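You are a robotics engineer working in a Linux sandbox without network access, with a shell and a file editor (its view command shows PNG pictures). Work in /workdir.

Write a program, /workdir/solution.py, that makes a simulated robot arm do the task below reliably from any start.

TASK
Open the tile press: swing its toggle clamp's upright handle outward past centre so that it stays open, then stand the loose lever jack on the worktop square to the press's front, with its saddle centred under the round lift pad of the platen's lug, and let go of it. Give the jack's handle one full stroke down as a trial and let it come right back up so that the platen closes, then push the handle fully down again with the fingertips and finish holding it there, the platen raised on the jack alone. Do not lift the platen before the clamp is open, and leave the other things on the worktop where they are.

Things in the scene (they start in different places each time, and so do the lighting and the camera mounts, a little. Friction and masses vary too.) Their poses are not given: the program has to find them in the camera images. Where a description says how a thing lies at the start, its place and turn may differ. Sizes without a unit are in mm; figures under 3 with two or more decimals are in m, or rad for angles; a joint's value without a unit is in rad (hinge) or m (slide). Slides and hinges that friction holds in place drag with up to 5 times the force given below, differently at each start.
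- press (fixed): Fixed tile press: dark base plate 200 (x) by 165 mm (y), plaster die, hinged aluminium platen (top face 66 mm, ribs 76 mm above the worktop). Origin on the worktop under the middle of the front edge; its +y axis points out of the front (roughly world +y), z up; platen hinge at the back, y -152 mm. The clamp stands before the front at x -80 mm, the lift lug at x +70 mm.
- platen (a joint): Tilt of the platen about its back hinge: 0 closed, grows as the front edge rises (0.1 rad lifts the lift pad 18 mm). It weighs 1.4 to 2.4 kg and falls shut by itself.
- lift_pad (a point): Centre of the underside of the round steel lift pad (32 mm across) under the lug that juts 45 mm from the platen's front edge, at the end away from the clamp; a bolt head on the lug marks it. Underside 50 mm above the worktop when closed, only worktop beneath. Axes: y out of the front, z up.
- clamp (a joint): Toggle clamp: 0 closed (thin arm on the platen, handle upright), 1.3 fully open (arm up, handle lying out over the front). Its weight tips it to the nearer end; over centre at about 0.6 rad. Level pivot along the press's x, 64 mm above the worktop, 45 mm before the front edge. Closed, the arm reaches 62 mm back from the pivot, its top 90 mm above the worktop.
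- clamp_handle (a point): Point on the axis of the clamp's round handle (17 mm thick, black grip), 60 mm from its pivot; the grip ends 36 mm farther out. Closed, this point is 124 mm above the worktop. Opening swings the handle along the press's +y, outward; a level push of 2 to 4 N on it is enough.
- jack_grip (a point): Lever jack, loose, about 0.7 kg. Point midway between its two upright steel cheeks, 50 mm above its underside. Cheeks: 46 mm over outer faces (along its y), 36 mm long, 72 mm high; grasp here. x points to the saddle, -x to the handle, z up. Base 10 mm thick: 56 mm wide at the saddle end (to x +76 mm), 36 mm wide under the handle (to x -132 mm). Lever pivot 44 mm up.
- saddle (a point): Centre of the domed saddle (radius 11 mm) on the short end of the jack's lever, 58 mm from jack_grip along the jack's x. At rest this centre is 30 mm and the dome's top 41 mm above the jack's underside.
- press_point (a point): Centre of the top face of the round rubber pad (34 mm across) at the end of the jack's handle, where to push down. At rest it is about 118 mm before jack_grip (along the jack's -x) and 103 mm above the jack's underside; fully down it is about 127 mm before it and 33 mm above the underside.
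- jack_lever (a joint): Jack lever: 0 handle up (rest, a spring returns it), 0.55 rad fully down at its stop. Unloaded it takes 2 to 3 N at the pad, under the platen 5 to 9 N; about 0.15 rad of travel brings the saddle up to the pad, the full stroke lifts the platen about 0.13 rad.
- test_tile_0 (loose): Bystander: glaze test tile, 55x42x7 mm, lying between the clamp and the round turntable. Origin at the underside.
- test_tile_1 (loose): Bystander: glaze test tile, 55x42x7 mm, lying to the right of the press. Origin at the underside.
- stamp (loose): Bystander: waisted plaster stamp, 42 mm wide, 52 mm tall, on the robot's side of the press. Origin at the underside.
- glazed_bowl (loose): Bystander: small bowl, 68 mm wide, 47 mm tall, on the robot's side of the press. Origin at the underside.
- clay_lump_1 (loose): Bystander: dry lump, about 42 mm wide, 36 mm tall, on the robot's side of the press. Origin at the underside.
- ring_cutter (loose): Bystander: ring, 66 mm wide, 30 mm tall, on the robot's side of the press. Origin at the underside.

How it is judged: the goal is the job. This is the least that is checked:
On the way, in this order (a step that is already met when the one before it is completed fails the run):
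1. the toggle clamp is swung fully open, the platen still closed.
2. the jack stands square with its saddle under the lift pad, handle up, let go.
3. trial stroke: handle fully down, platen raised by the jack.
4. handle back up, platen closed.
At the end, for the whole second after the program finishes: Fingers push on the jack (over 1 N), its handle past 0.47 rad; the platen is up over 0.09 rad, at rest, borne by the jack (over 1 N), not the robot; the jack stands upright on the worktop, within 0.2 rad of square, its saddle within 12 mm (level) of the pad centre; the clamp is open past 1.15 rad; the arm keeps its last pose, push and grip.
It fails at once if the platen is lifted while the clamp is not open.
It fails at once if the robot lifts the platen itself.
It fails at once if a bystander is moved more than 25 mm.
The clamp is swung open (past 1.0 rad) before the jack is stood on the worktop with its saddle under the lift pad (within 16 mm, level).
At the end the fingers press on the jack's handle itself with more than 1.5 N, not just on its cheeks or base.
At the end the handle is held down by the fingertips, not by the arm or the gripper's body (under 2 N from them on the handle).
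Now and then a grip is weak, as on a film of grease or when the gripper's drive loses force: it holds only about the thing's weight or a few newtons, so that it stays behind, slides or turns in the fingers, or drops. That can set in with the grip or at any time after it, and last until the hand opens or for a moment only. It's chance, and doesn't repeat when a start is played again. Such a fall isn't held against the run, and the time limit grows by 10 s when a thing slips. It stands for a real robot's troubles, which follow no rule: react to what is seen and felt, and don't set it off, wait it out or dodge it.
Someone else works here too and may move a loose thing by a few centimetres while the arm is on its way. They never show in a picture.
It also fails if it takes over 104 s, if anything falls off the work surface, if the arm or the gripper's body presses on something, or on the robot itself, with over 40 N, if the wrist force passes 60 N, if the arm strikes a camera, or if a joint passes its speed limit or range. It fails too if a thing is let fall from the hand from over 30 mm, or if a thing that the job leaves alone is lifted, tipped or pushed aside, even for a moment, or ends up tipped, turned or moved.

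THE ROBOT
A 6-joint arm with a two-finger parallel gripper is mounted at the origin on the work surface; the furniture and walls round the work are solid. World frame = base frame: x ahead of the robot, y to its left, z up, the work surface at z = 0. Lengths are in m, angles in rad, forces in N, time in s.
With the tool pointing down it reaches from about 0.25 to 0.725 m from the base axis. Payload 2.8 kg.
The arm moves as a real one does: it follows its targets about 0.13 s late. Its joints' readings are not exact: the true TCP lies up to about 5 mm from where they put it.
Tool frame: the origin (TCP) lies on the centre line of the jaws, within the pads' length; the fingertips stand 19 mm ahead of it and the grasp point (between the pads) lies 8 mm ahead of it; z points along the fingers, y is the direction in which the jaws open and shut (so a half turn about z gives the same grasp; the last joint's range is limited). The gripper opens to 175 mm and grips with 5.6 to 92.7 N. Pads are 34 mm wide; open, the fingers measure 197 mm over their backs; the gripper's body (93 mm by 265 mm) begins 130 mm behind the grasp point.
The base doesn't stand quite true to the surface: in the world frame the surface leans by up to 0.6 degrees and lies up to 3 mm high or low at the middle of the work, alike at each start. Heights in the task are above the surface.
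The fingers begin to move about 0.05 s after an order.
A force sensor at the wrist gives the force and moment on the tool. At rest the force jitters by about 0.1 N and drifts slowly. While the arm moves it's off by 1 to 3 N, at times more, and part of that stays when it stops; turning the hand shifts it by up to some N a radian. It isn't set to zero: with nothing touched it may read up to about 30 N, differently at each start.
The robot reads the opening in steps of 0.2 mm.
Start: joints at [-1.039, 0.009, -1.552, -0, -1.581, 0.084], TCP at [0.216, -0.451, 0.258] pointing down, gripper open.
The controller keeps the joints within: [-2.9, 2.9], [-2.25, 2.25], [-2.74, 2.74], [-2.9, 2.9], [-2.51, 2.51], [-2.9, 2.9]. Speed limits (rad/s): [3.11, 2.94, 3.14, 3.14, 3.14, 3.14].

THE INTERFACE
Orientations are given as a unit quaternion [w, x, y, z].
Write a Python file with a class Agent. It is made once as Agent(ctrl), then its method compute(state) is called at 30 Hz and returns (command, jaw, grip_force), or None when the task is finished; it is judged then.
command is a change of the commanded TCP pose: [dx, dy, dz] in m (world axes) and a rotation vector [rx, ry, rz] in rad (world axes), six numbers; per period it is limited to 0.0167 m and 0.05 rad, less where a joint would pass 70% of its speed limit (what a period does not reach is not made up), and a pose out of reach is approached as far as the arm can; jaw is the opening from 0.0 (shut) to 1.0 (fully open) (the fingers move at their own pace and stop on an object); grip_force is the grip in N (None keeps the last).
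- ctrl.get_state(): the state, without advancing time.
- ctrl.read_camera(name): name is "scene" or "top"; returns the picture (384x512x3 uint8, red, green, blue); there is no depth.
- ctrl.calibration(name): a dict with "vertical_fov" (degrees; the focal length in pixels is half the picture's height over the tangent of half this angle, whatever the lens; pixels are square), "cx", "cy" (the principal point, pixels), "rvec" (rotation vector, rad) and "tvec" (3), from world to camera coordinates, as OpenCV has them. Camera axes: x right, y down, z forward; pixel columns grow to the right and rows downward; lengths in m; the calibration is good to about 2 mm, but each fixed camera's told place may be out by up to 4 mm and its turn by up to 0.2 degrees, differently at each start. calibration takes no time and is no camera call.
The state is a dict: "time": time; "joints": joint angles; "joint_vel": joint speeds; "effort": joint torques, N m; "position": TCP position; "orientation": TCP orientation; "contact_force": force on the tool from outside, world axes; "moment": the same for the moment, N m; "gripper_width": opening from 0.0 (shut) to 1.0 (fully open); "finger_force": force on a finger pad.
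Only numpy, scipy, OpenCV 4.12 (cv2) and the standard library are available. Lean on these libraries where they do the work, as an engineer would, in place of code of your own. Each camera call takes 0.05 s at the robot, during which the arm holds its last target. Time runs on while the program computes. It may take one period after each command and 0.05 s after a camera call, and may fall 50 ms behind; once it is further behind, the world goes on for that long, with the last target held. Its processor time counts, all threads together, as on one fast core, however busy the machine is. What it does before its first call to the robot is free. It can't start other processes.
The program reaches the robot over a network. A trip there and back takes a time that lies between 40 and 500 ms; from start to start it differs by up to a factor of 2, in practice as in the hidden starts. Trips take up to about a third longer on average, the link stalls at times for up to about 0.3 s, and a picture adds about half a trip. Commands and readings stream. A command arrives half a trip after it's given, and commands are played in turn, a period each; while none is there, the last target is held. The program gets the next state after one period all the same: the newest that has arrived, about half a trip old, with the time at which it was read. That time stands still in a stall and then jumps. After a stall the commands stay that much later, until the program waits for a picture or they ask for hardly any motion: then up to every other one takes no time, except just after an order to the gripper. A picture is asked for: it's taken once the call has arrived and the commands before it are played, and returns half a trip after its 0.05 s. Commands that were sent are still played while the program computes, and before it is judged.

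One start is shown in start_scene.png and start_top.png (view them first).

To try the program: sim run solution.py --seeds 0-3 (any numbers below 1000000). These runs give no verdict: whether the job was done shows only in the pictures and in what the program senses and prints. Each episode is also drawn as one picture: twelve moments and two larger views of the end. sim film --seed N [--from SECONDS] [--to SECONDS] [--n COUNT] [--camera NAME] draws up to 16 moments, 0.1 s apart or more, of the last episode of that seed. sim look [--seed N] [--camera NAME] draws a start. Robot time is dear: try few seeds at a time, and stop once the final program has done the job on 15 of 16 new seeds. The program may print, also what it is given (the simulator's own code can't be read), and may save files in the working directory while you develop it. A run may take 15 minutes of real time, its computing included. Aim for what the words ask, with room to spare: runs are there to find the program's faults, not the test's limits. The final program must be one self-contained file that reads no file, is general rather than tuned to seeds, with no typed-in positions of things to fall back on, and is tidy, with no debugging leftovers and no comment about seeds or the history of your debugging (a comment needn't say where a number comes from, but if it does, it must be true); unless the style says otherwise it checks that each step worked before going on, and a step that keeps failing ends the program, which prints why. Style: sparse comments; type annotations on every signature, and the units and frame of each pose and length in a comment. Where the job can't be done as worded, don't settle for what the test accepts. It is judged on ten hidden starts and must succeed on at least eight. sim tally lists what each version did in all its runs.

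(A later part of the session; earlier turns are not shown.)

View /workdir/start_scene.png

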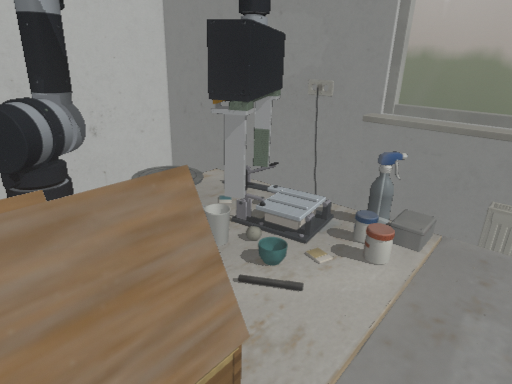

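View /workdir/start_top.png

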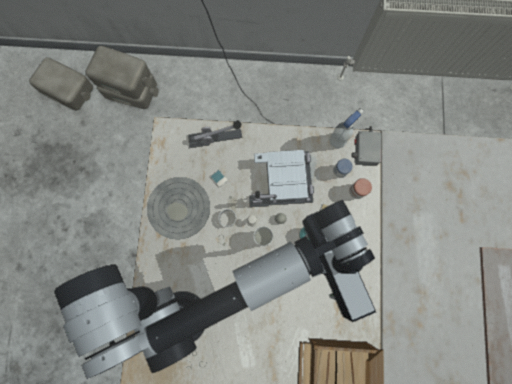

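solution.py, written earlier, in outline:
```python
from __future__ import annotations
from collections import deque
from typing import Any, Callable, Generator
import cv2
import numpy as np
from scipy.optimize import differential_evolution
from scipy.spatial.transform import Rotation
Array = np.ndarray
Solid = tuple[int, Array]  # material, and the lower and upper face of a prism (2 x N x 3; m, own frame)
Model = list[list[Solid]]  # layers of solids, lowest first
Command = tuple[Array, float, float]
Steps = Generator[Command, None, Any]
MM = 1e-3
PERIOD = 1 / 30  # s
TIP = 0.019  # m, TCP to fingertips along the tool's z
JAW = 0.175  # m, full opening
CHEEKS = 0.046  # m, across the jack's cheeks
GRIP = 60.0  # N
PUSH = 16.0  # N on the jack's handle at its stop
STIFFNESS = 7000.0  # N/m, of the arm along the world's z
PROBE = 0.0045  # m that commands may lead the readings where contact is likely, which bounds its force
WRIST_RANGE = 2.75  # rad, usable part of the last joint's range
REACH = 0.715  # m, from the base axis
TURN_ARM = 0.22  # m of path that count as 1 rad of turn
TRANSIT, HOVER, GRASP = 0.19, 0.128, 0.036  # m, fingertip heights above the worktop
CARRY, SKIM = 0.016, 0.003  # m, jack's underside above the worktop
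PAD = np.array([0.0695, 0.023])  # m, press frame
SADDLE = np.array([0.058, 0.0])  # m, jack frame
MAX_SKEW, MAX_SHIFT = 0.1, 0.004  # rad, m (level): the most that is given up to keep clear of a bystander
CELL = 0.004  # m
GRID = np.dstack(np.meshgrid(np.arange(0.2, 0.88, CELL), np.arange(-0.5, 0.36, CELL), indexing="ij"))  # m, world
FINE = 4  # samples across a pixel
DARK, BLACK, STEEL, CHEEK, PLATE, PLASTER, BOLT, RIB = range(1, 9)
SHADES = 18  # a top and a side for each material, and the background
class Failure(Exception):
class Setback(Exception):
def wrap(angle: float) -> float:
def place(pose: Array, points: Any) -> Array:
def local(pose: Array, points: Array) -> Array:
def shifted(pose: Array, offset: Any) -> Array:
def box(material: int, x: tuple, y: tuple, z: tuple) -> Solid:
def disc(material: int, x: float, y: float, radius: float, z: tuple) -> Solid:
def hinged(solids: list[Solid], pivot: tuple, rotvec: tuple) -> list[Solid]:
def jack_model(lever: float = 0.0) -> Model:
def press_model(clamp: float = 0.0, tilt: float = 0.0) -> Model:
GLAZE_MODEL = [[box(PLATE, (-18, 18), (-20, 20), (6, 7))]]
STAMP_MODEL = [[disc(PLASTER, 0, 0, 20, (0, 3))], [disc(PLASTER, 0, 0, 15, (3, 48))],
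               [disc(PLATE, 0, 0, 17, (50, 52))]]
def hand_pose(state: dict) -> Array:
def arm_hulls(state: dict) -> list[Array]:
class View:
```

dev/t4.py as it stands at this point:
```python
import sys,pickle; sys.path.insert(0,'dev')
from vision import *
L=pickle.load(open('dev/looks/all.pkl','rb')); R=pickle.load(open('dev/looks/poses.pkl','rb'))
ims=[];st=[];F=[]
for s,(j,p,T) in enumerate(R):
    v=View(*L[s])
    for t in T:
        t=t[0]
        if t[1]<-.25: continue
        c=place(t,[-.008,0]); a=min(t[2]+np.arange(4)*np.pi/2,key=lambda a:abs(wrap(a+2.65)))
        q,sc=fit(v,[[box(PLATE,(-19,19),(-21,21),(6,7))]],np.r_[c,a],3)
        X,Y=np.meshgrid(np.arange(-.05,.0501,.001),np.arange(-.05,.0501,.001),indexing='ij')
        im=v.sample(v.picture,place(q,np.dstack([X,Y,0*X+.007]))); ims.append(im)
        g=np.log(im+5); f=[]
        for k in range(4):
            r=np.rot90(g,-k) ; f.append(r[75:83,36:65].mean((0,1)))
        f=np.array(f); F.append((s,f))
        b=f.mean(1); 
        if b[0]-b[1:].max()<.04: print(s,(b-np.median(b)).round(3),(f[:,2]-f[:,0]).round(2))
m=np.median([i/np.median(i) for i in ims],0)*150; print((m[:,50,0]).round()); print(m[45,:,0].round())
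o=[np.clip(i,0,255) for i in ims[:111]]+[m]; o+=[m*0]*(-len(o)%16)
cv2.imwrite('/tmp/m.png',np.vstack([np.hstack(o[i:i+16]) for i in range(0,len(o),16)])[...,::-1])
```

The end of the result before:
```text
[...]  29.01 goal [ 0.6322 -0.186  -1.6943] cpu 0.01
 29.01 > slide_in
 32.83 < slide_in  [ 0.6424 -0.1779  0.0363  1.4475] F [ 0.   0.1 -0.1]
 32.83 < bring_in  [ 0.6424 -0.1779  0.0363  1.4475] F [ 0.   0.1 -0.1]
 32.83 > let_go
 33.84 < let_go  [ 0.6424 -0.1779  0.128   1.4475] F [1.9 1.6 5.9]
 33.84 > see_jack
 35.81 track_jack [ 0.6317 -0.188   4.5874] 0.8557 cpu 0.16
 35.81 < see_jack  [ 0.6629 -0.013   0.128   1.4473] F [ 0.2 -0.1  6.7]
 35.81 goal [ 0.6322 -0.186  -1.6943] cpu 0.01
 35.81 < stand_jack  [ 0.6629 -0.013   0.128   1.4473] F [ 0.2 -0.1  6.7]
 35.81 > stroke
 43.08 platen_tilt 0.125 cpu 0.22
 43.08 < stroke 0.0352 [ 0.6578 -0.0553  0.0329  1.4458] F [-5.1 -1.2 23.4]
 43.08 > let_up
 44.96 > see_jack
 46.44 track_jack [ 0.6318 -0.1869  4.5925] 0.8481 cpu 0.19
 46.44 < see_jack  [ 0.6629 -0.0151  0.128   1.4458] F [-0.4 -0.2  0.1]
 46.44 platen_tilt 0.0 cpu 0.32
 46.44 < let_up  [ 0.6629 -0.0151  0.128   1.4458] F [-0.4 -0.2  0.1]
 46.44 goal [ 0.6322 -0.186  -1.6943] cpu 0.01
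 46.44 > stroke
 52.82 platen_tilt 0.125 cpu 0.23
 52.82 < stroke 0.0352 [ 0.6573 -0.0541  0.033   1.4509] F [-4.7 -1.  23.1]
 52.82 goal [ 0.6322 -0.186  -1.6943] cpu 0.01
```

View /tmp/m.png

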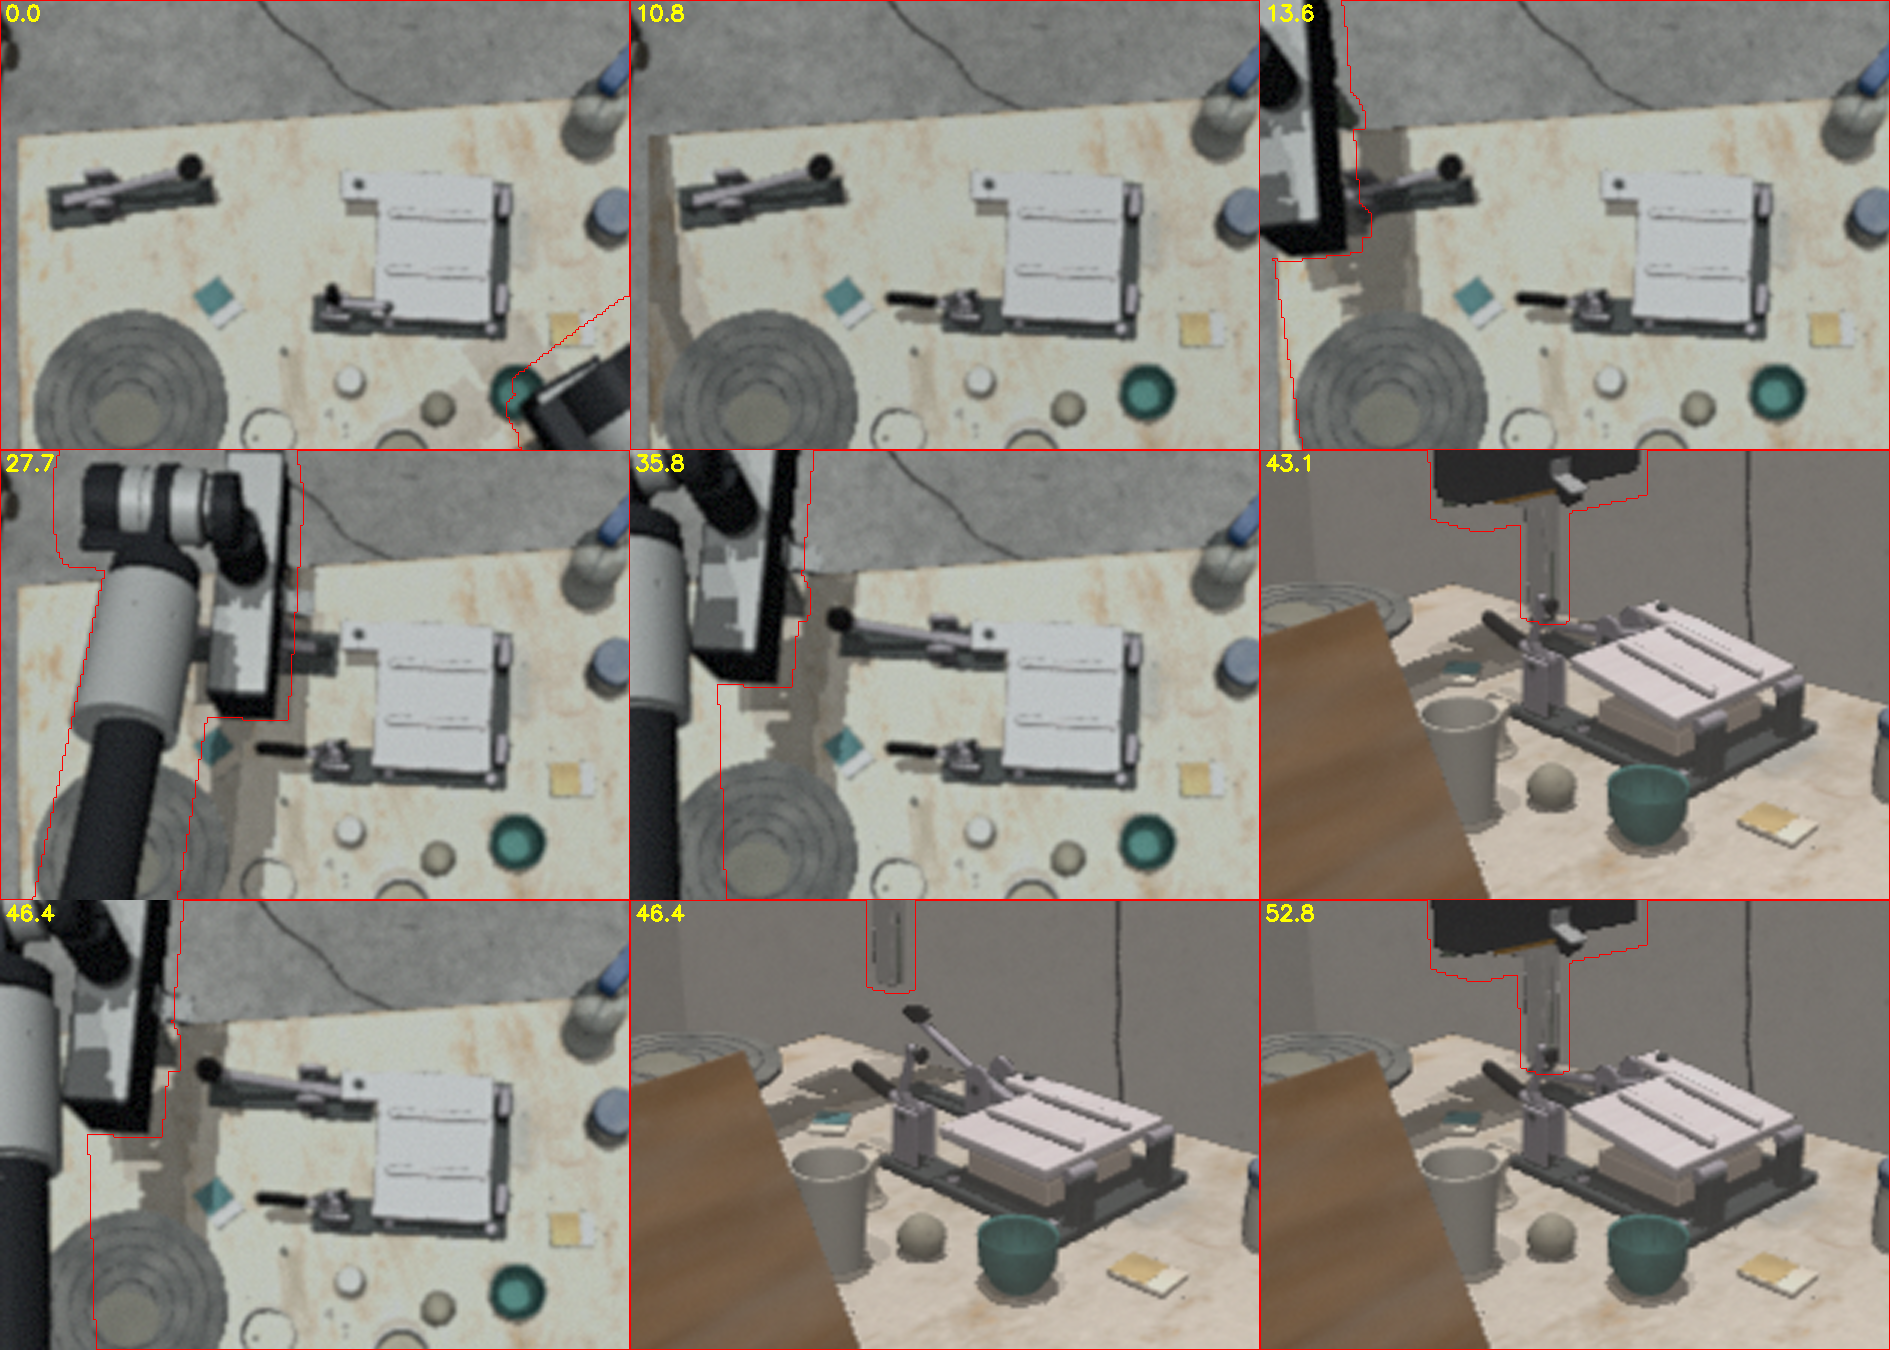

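```bash
cd /workdir; cat > dev/t7.py <<'E'
import sys,pickle,glob; sys.path.insert(0,'.')
from solution import *
from scipy.optimize import minimize
def M(h,W,L,z0,z1): return [[(DARK,box(DARK,(-W,W),(-L,L),(z0,z1))[1]+(0,0,h))]]
sc=[pickle.load(open(f,'rb'))[0][1] for f in sorted(glob.glob('dev/data/s*.pkl'))]
res=[]
for n,im,c,st in sc:
    H=hand_pose(st); v=View(im,c,[]); p=np.array([31,122,160,262.])
    def f(p): return -fit(v,M(H[2],*p[:4]),H[[0,1,3]]+np.r_[p[4]*np.array([.62,-.78])*1e-3,0],0)[1]
    r=minimize(f,np.r_[p,0],method='Nelder-Mead',options=dict(initial_simplex=np.r_[p,0]+np.vstack([np.zeros(5),4*np.eye(5)]),maxfev=200)); res.append(r.x); print(r.x.round(1),round(r.fun,2))
print(np.median(res,0))
o=[]
for s in (3,4):
  for n,im,c,st in pickle.load(open('dev/data/r%d.pkl'%s,'rb'))['shots'][:5]:
    v=View(im,c,[]); H=hand_pose(st); u=v.project(H[:3]+(0,0,.22)).astype(int); a=cv2.resize(im[max(u[1]-75,0):,max(u[0]-65,0):][:150,:130],None,fx=3,fy=3,interpolation=cv2.INTER_CUBIC); o.append(cv2.convertScaleAbs(a,alpha=1.3))
cv2.imwrite('/tmp/m.png',np.vstack([np.hstack(o[:5]),np.hstack(o[5:])])[...,::-1])
E
python3 dev/t7.py
```

View /tmp/m.png

```text
[ 29.7 134.4 160.9 264.6   0.9] -0.72
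[ 31.4 125.7 162.4 261.1  -0.7] -0.51
[ 27.7 122.9 155.6 265.   -0.8] -0.14
[ 25.8 126.7 156.7 261.6  -0. ] -0.49
[ 25.1 128.3 158.2 263.4   1.4] -0.5
[ 30.2 128.9 158.9 261.8  -2. ] -0.71
[ 31.5 123.9 159.3 264.3  -3.4] -0.7
[ 31.9 125.3 160.8 261.   -2.7] -0.51
[ 31.2 125.8 158.6 262.9  -2.8] -0.76
[ 17.6 131.3 160.  264.5   8.5] -0.52
[ 28.2 127.8 156.6 261.   -1.4] -0.52
[ 29.73403771 126.71275474 158.90124032 262.87486244  -0.8414064 ]
```

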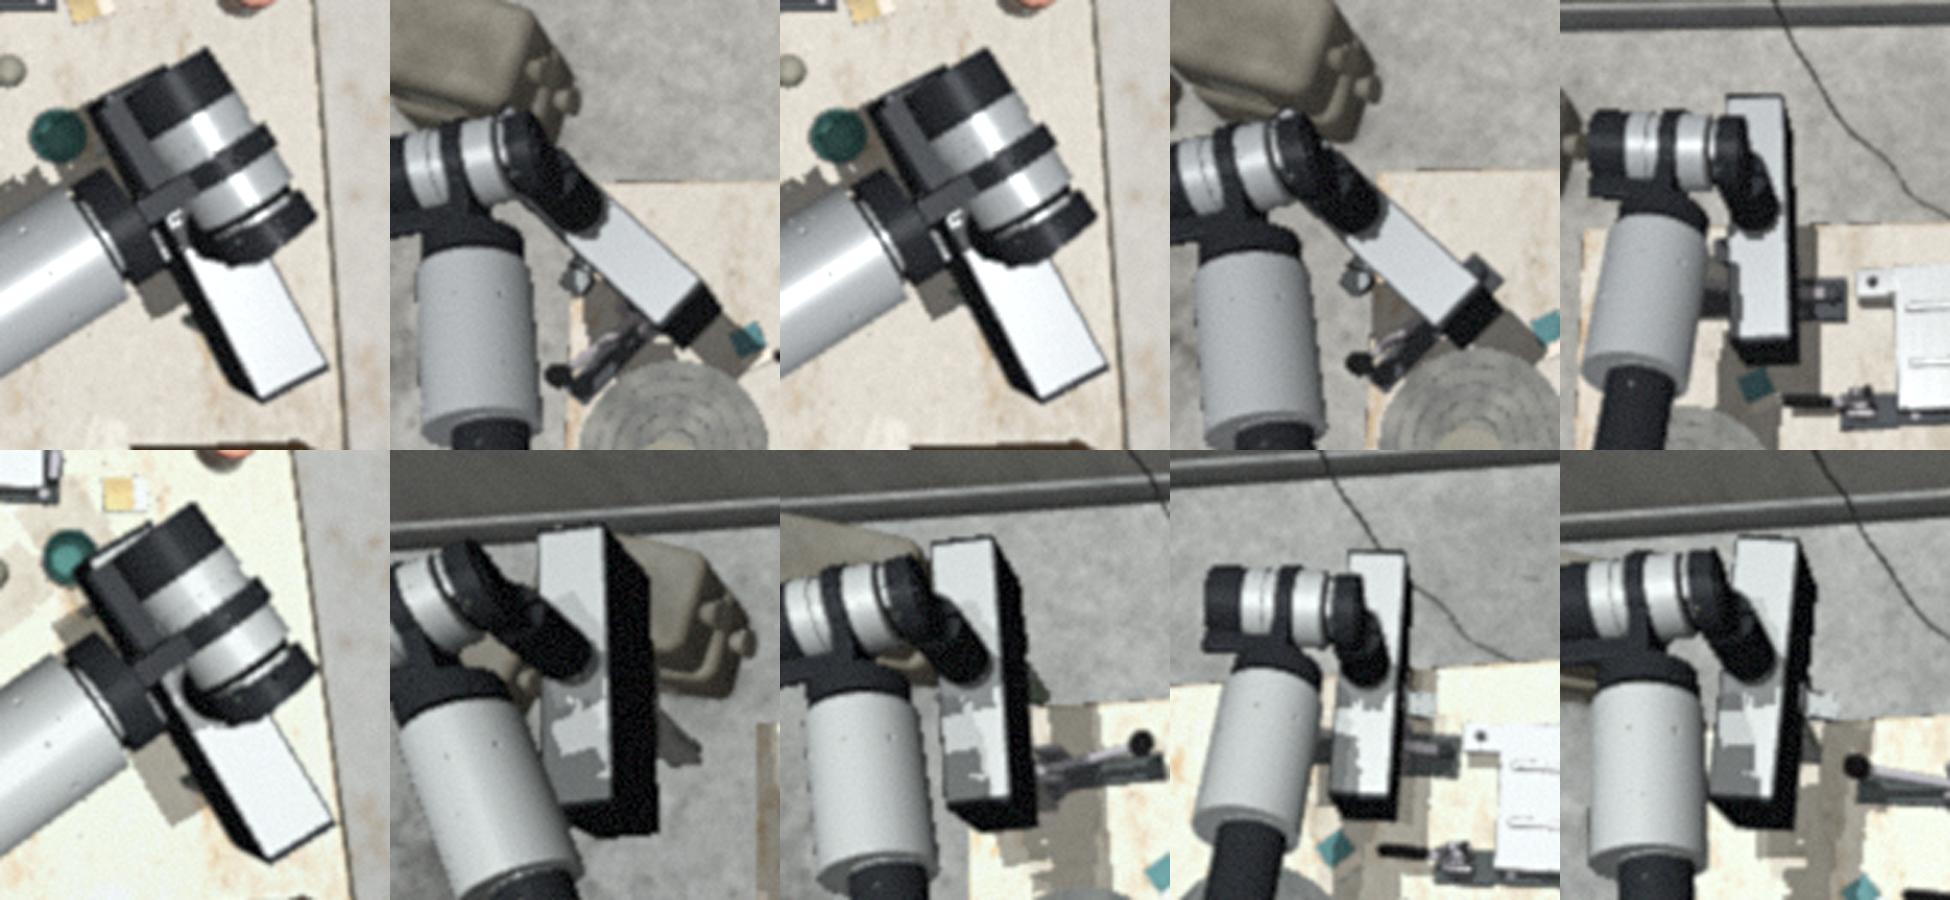

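```bash
cd /workdir; cat > dev/t7.py <<'E'
import sys,pickle,glob; sys.path.insert(0,'.')
from solution import *
from scipy.optimize import minimize
def M(h,W,L,z0,w,l): return [[box(DARK,(-W,W),(-L,L),(h*1e3+z0,h*1e3+263))],[box(PLATE,(-w,w),(-l,l),(h*1e3+263,h*1e3+263))]]
I=[]
for s in (3,4):
  for n,im,c,st in pickle.load(open('dev/data/r%d.pkl'%s,'rb'))['shots'][:6]:
    if n=='top': I.append((s,View(im,c,arm_hulls(st)[3:]),hand_pose(st)))
p=np.array([32,126,159,29,123.])
for it in range(3):
    P=[fit(v,M(H[2],*p),H[[0,1,3]],8,2) for s,v,H in I]
    f=lambda p:-np.mean([fit(v,M(H[2],*p),q[0],0)[1] for (s,v,H),q in zip(I,P)])
    p=minimize(f,p,method='Nelder-Mead',options=dict(initial_simplex=p+np.vstack([np.zeros(5),2*np.eye(5)]),maxfev=80)).x; print(p.round(1))
for (s,v,H),(q,sh) in zip(I,P): print(s,H.round(2),((H[:2]-q[:2])*1e3).round(1),round(sh,2))
E
python3 dev/t7.py
```

```text
[ 31.6 127.1 159.9  28.8 122.7]
[ 31.1 127.5 161.   28.6 122.5]
[ 30.5 127.6 160.8  28.5 122.7]
3 [ 0.22 -0.45  0.24 -1.12] [5.6 4.8] 0.82
3 [ 0.57  0.06  0.13 -0.75] [4.7 7.3] 0.64
3 [ 0.22 -0.45  0.24 -1.12] [5.3 5. ] 0.84
3 [ 0.56  0.08  0.13 -0.75] [4.7 7.7] 0.66
3 [ 0.64 -0.08  0.05 -1.54] [3.2 3.8] 0.63
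3 [ 0.64 -0.02  0.13 -1.54] [1.8 3.7] 0.67
4 [ 0.22 -0.45  0.24 -1.12] [ 3.5 -1.4] 0.59
4 [ 0.65  0.21  0.19 -1.52] [3.9 4.7] 0.67
4 [ 0.65  0.07  0.13 -1.52] [5.8 3.5] 0.72
4 [ 0.64 -0.13  0.04  1.45] [8.4 1.5] 0.8
4 [ 0.66 -0.01  0.13  1.45] [6.2 2.8] 0.72
```

```bash
cd /workdir; cat > dev/t8.py <<'E'
import sys,pickle,time; sys.path.insert(0,'.')
from solution import *
L=pickle.load(open('dev/looks/all.pkl','rb')); o=[]
for s in (44,39,13,35,110,94,0,47):
    v=View(*L[s],[]); l=Layout(v); X,Y=np.meshgrid(np.arange(.16,-.2,-.0008),np.arange(.18,-.18,-.0008),indexing='ij')
    im=v.sample(v.picture,place(l.jack,np.dstack([X,Y,0*X+.01]))).astype(np.uint8)
    P=place(l.jack,np.dstack([X,Y])); f=cv2.remap(l.tall(),((P[...,1]-GRID[0,0,1])/CELL).astype(np.float32),((P[...,0]-GRID[0,0,0])/CELL).astype(np.float32),1)
    im[np.abs(f)<.0006]=(255,0,0)
    for q in np.vstack([BASE,fingers(CHEEKS)]): cv2.circle(im,(int((.18-q[1])/.0008),int((.16-q[0])/.0008)),1,(0,255,0))
    cv2.putText(im,'%d %.0f'%(s,1e3*clearance(l.tall(),l.jack,fingers(CHEEKS))),(5,20),0,.7,(0,0,255),2); o.append(im)
cv2.imwrite('/tmp/m.png',np.vstack([np.hstack(o[:4]),np.hstack(o[4:])])[...,::-1])
E
python3 dev/t8.py
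```

View /tmp/m.png

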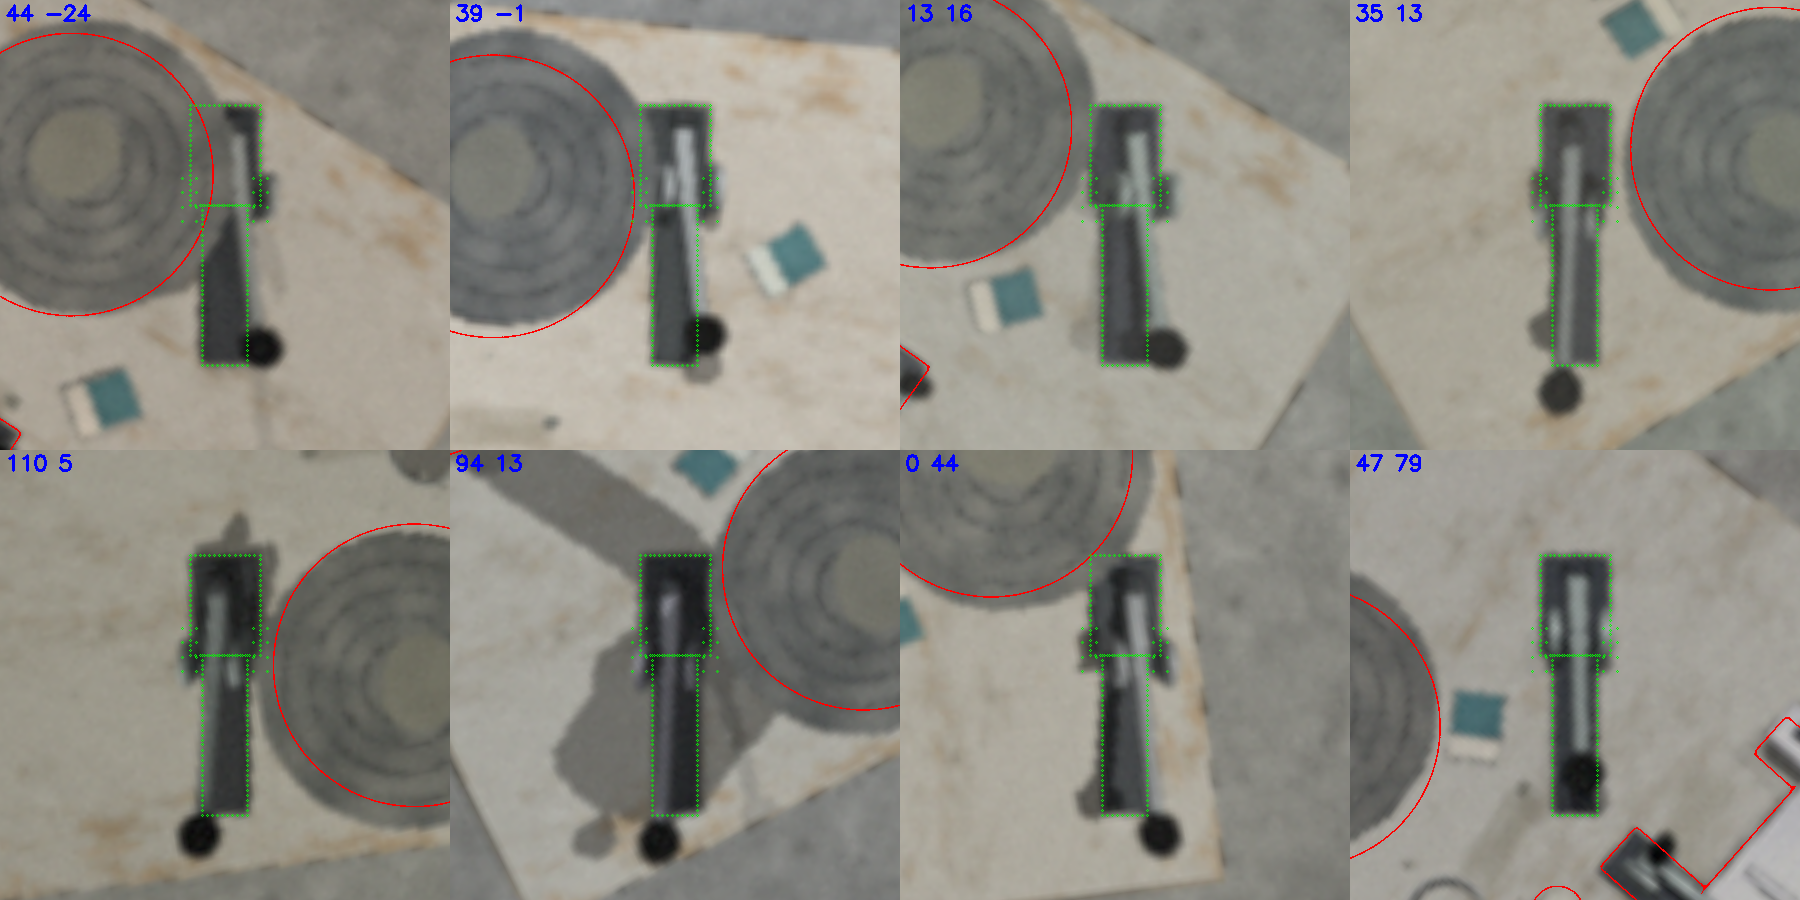

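```bash
cd /workdir; cat > dev/t9.py <<'E'
import sys,pickle,glob; sys.path.insert(0,'.')
from solution import *
o=[]
for f in sorted(glob.glob('dev/data/s*.pkl')):
    sh=pickle.load(open(f,'rb'))[0]; t=View(*sh[0][1:3],[]); v=View(*sh[1][1:3],[])
    r=min((fit(t,[[disc(DARK,0,0,R,(70,72))]],[.383,.038,0],5,2)[::-1]+(R,) for R in (114,)),key=lambda r:-r[0]); c=r[1][:2]
    u=v.project(np.r_[c,.07]).astype(int); x0,y0=u[0]-45,u[1]-22
    im=cv2.resize(sh[1][1][y0:y0+50,x0:x0+90],None,fx=7,fy=7,interpolation=cv2.INTER_CUBIC); a=np.linspace(0,6.3,60)
    for h,col in ((.06,(255,0,0)),(.08,(0,255,0))):
        cc=t.ground(t.project(np.r_[c,.072][None]),h)[0]
        for q in ((v.project(np.c_[cc[0]+.111*np.cos(a),cc[1]+.111*np.sin(a),0*a+h])-(x0,y0)+.5)*7).astype(int): cv2.circle(im,tuple(q),2,col,-1)
    o.append(im)
cv2.imwrite('/tmp/m.png',np.vstack([np.hstack(o[i:i+3]) for i in (0,3,6)])[...,::-1])
E
python3 dev/t9.py
```

View /tmp/m.png

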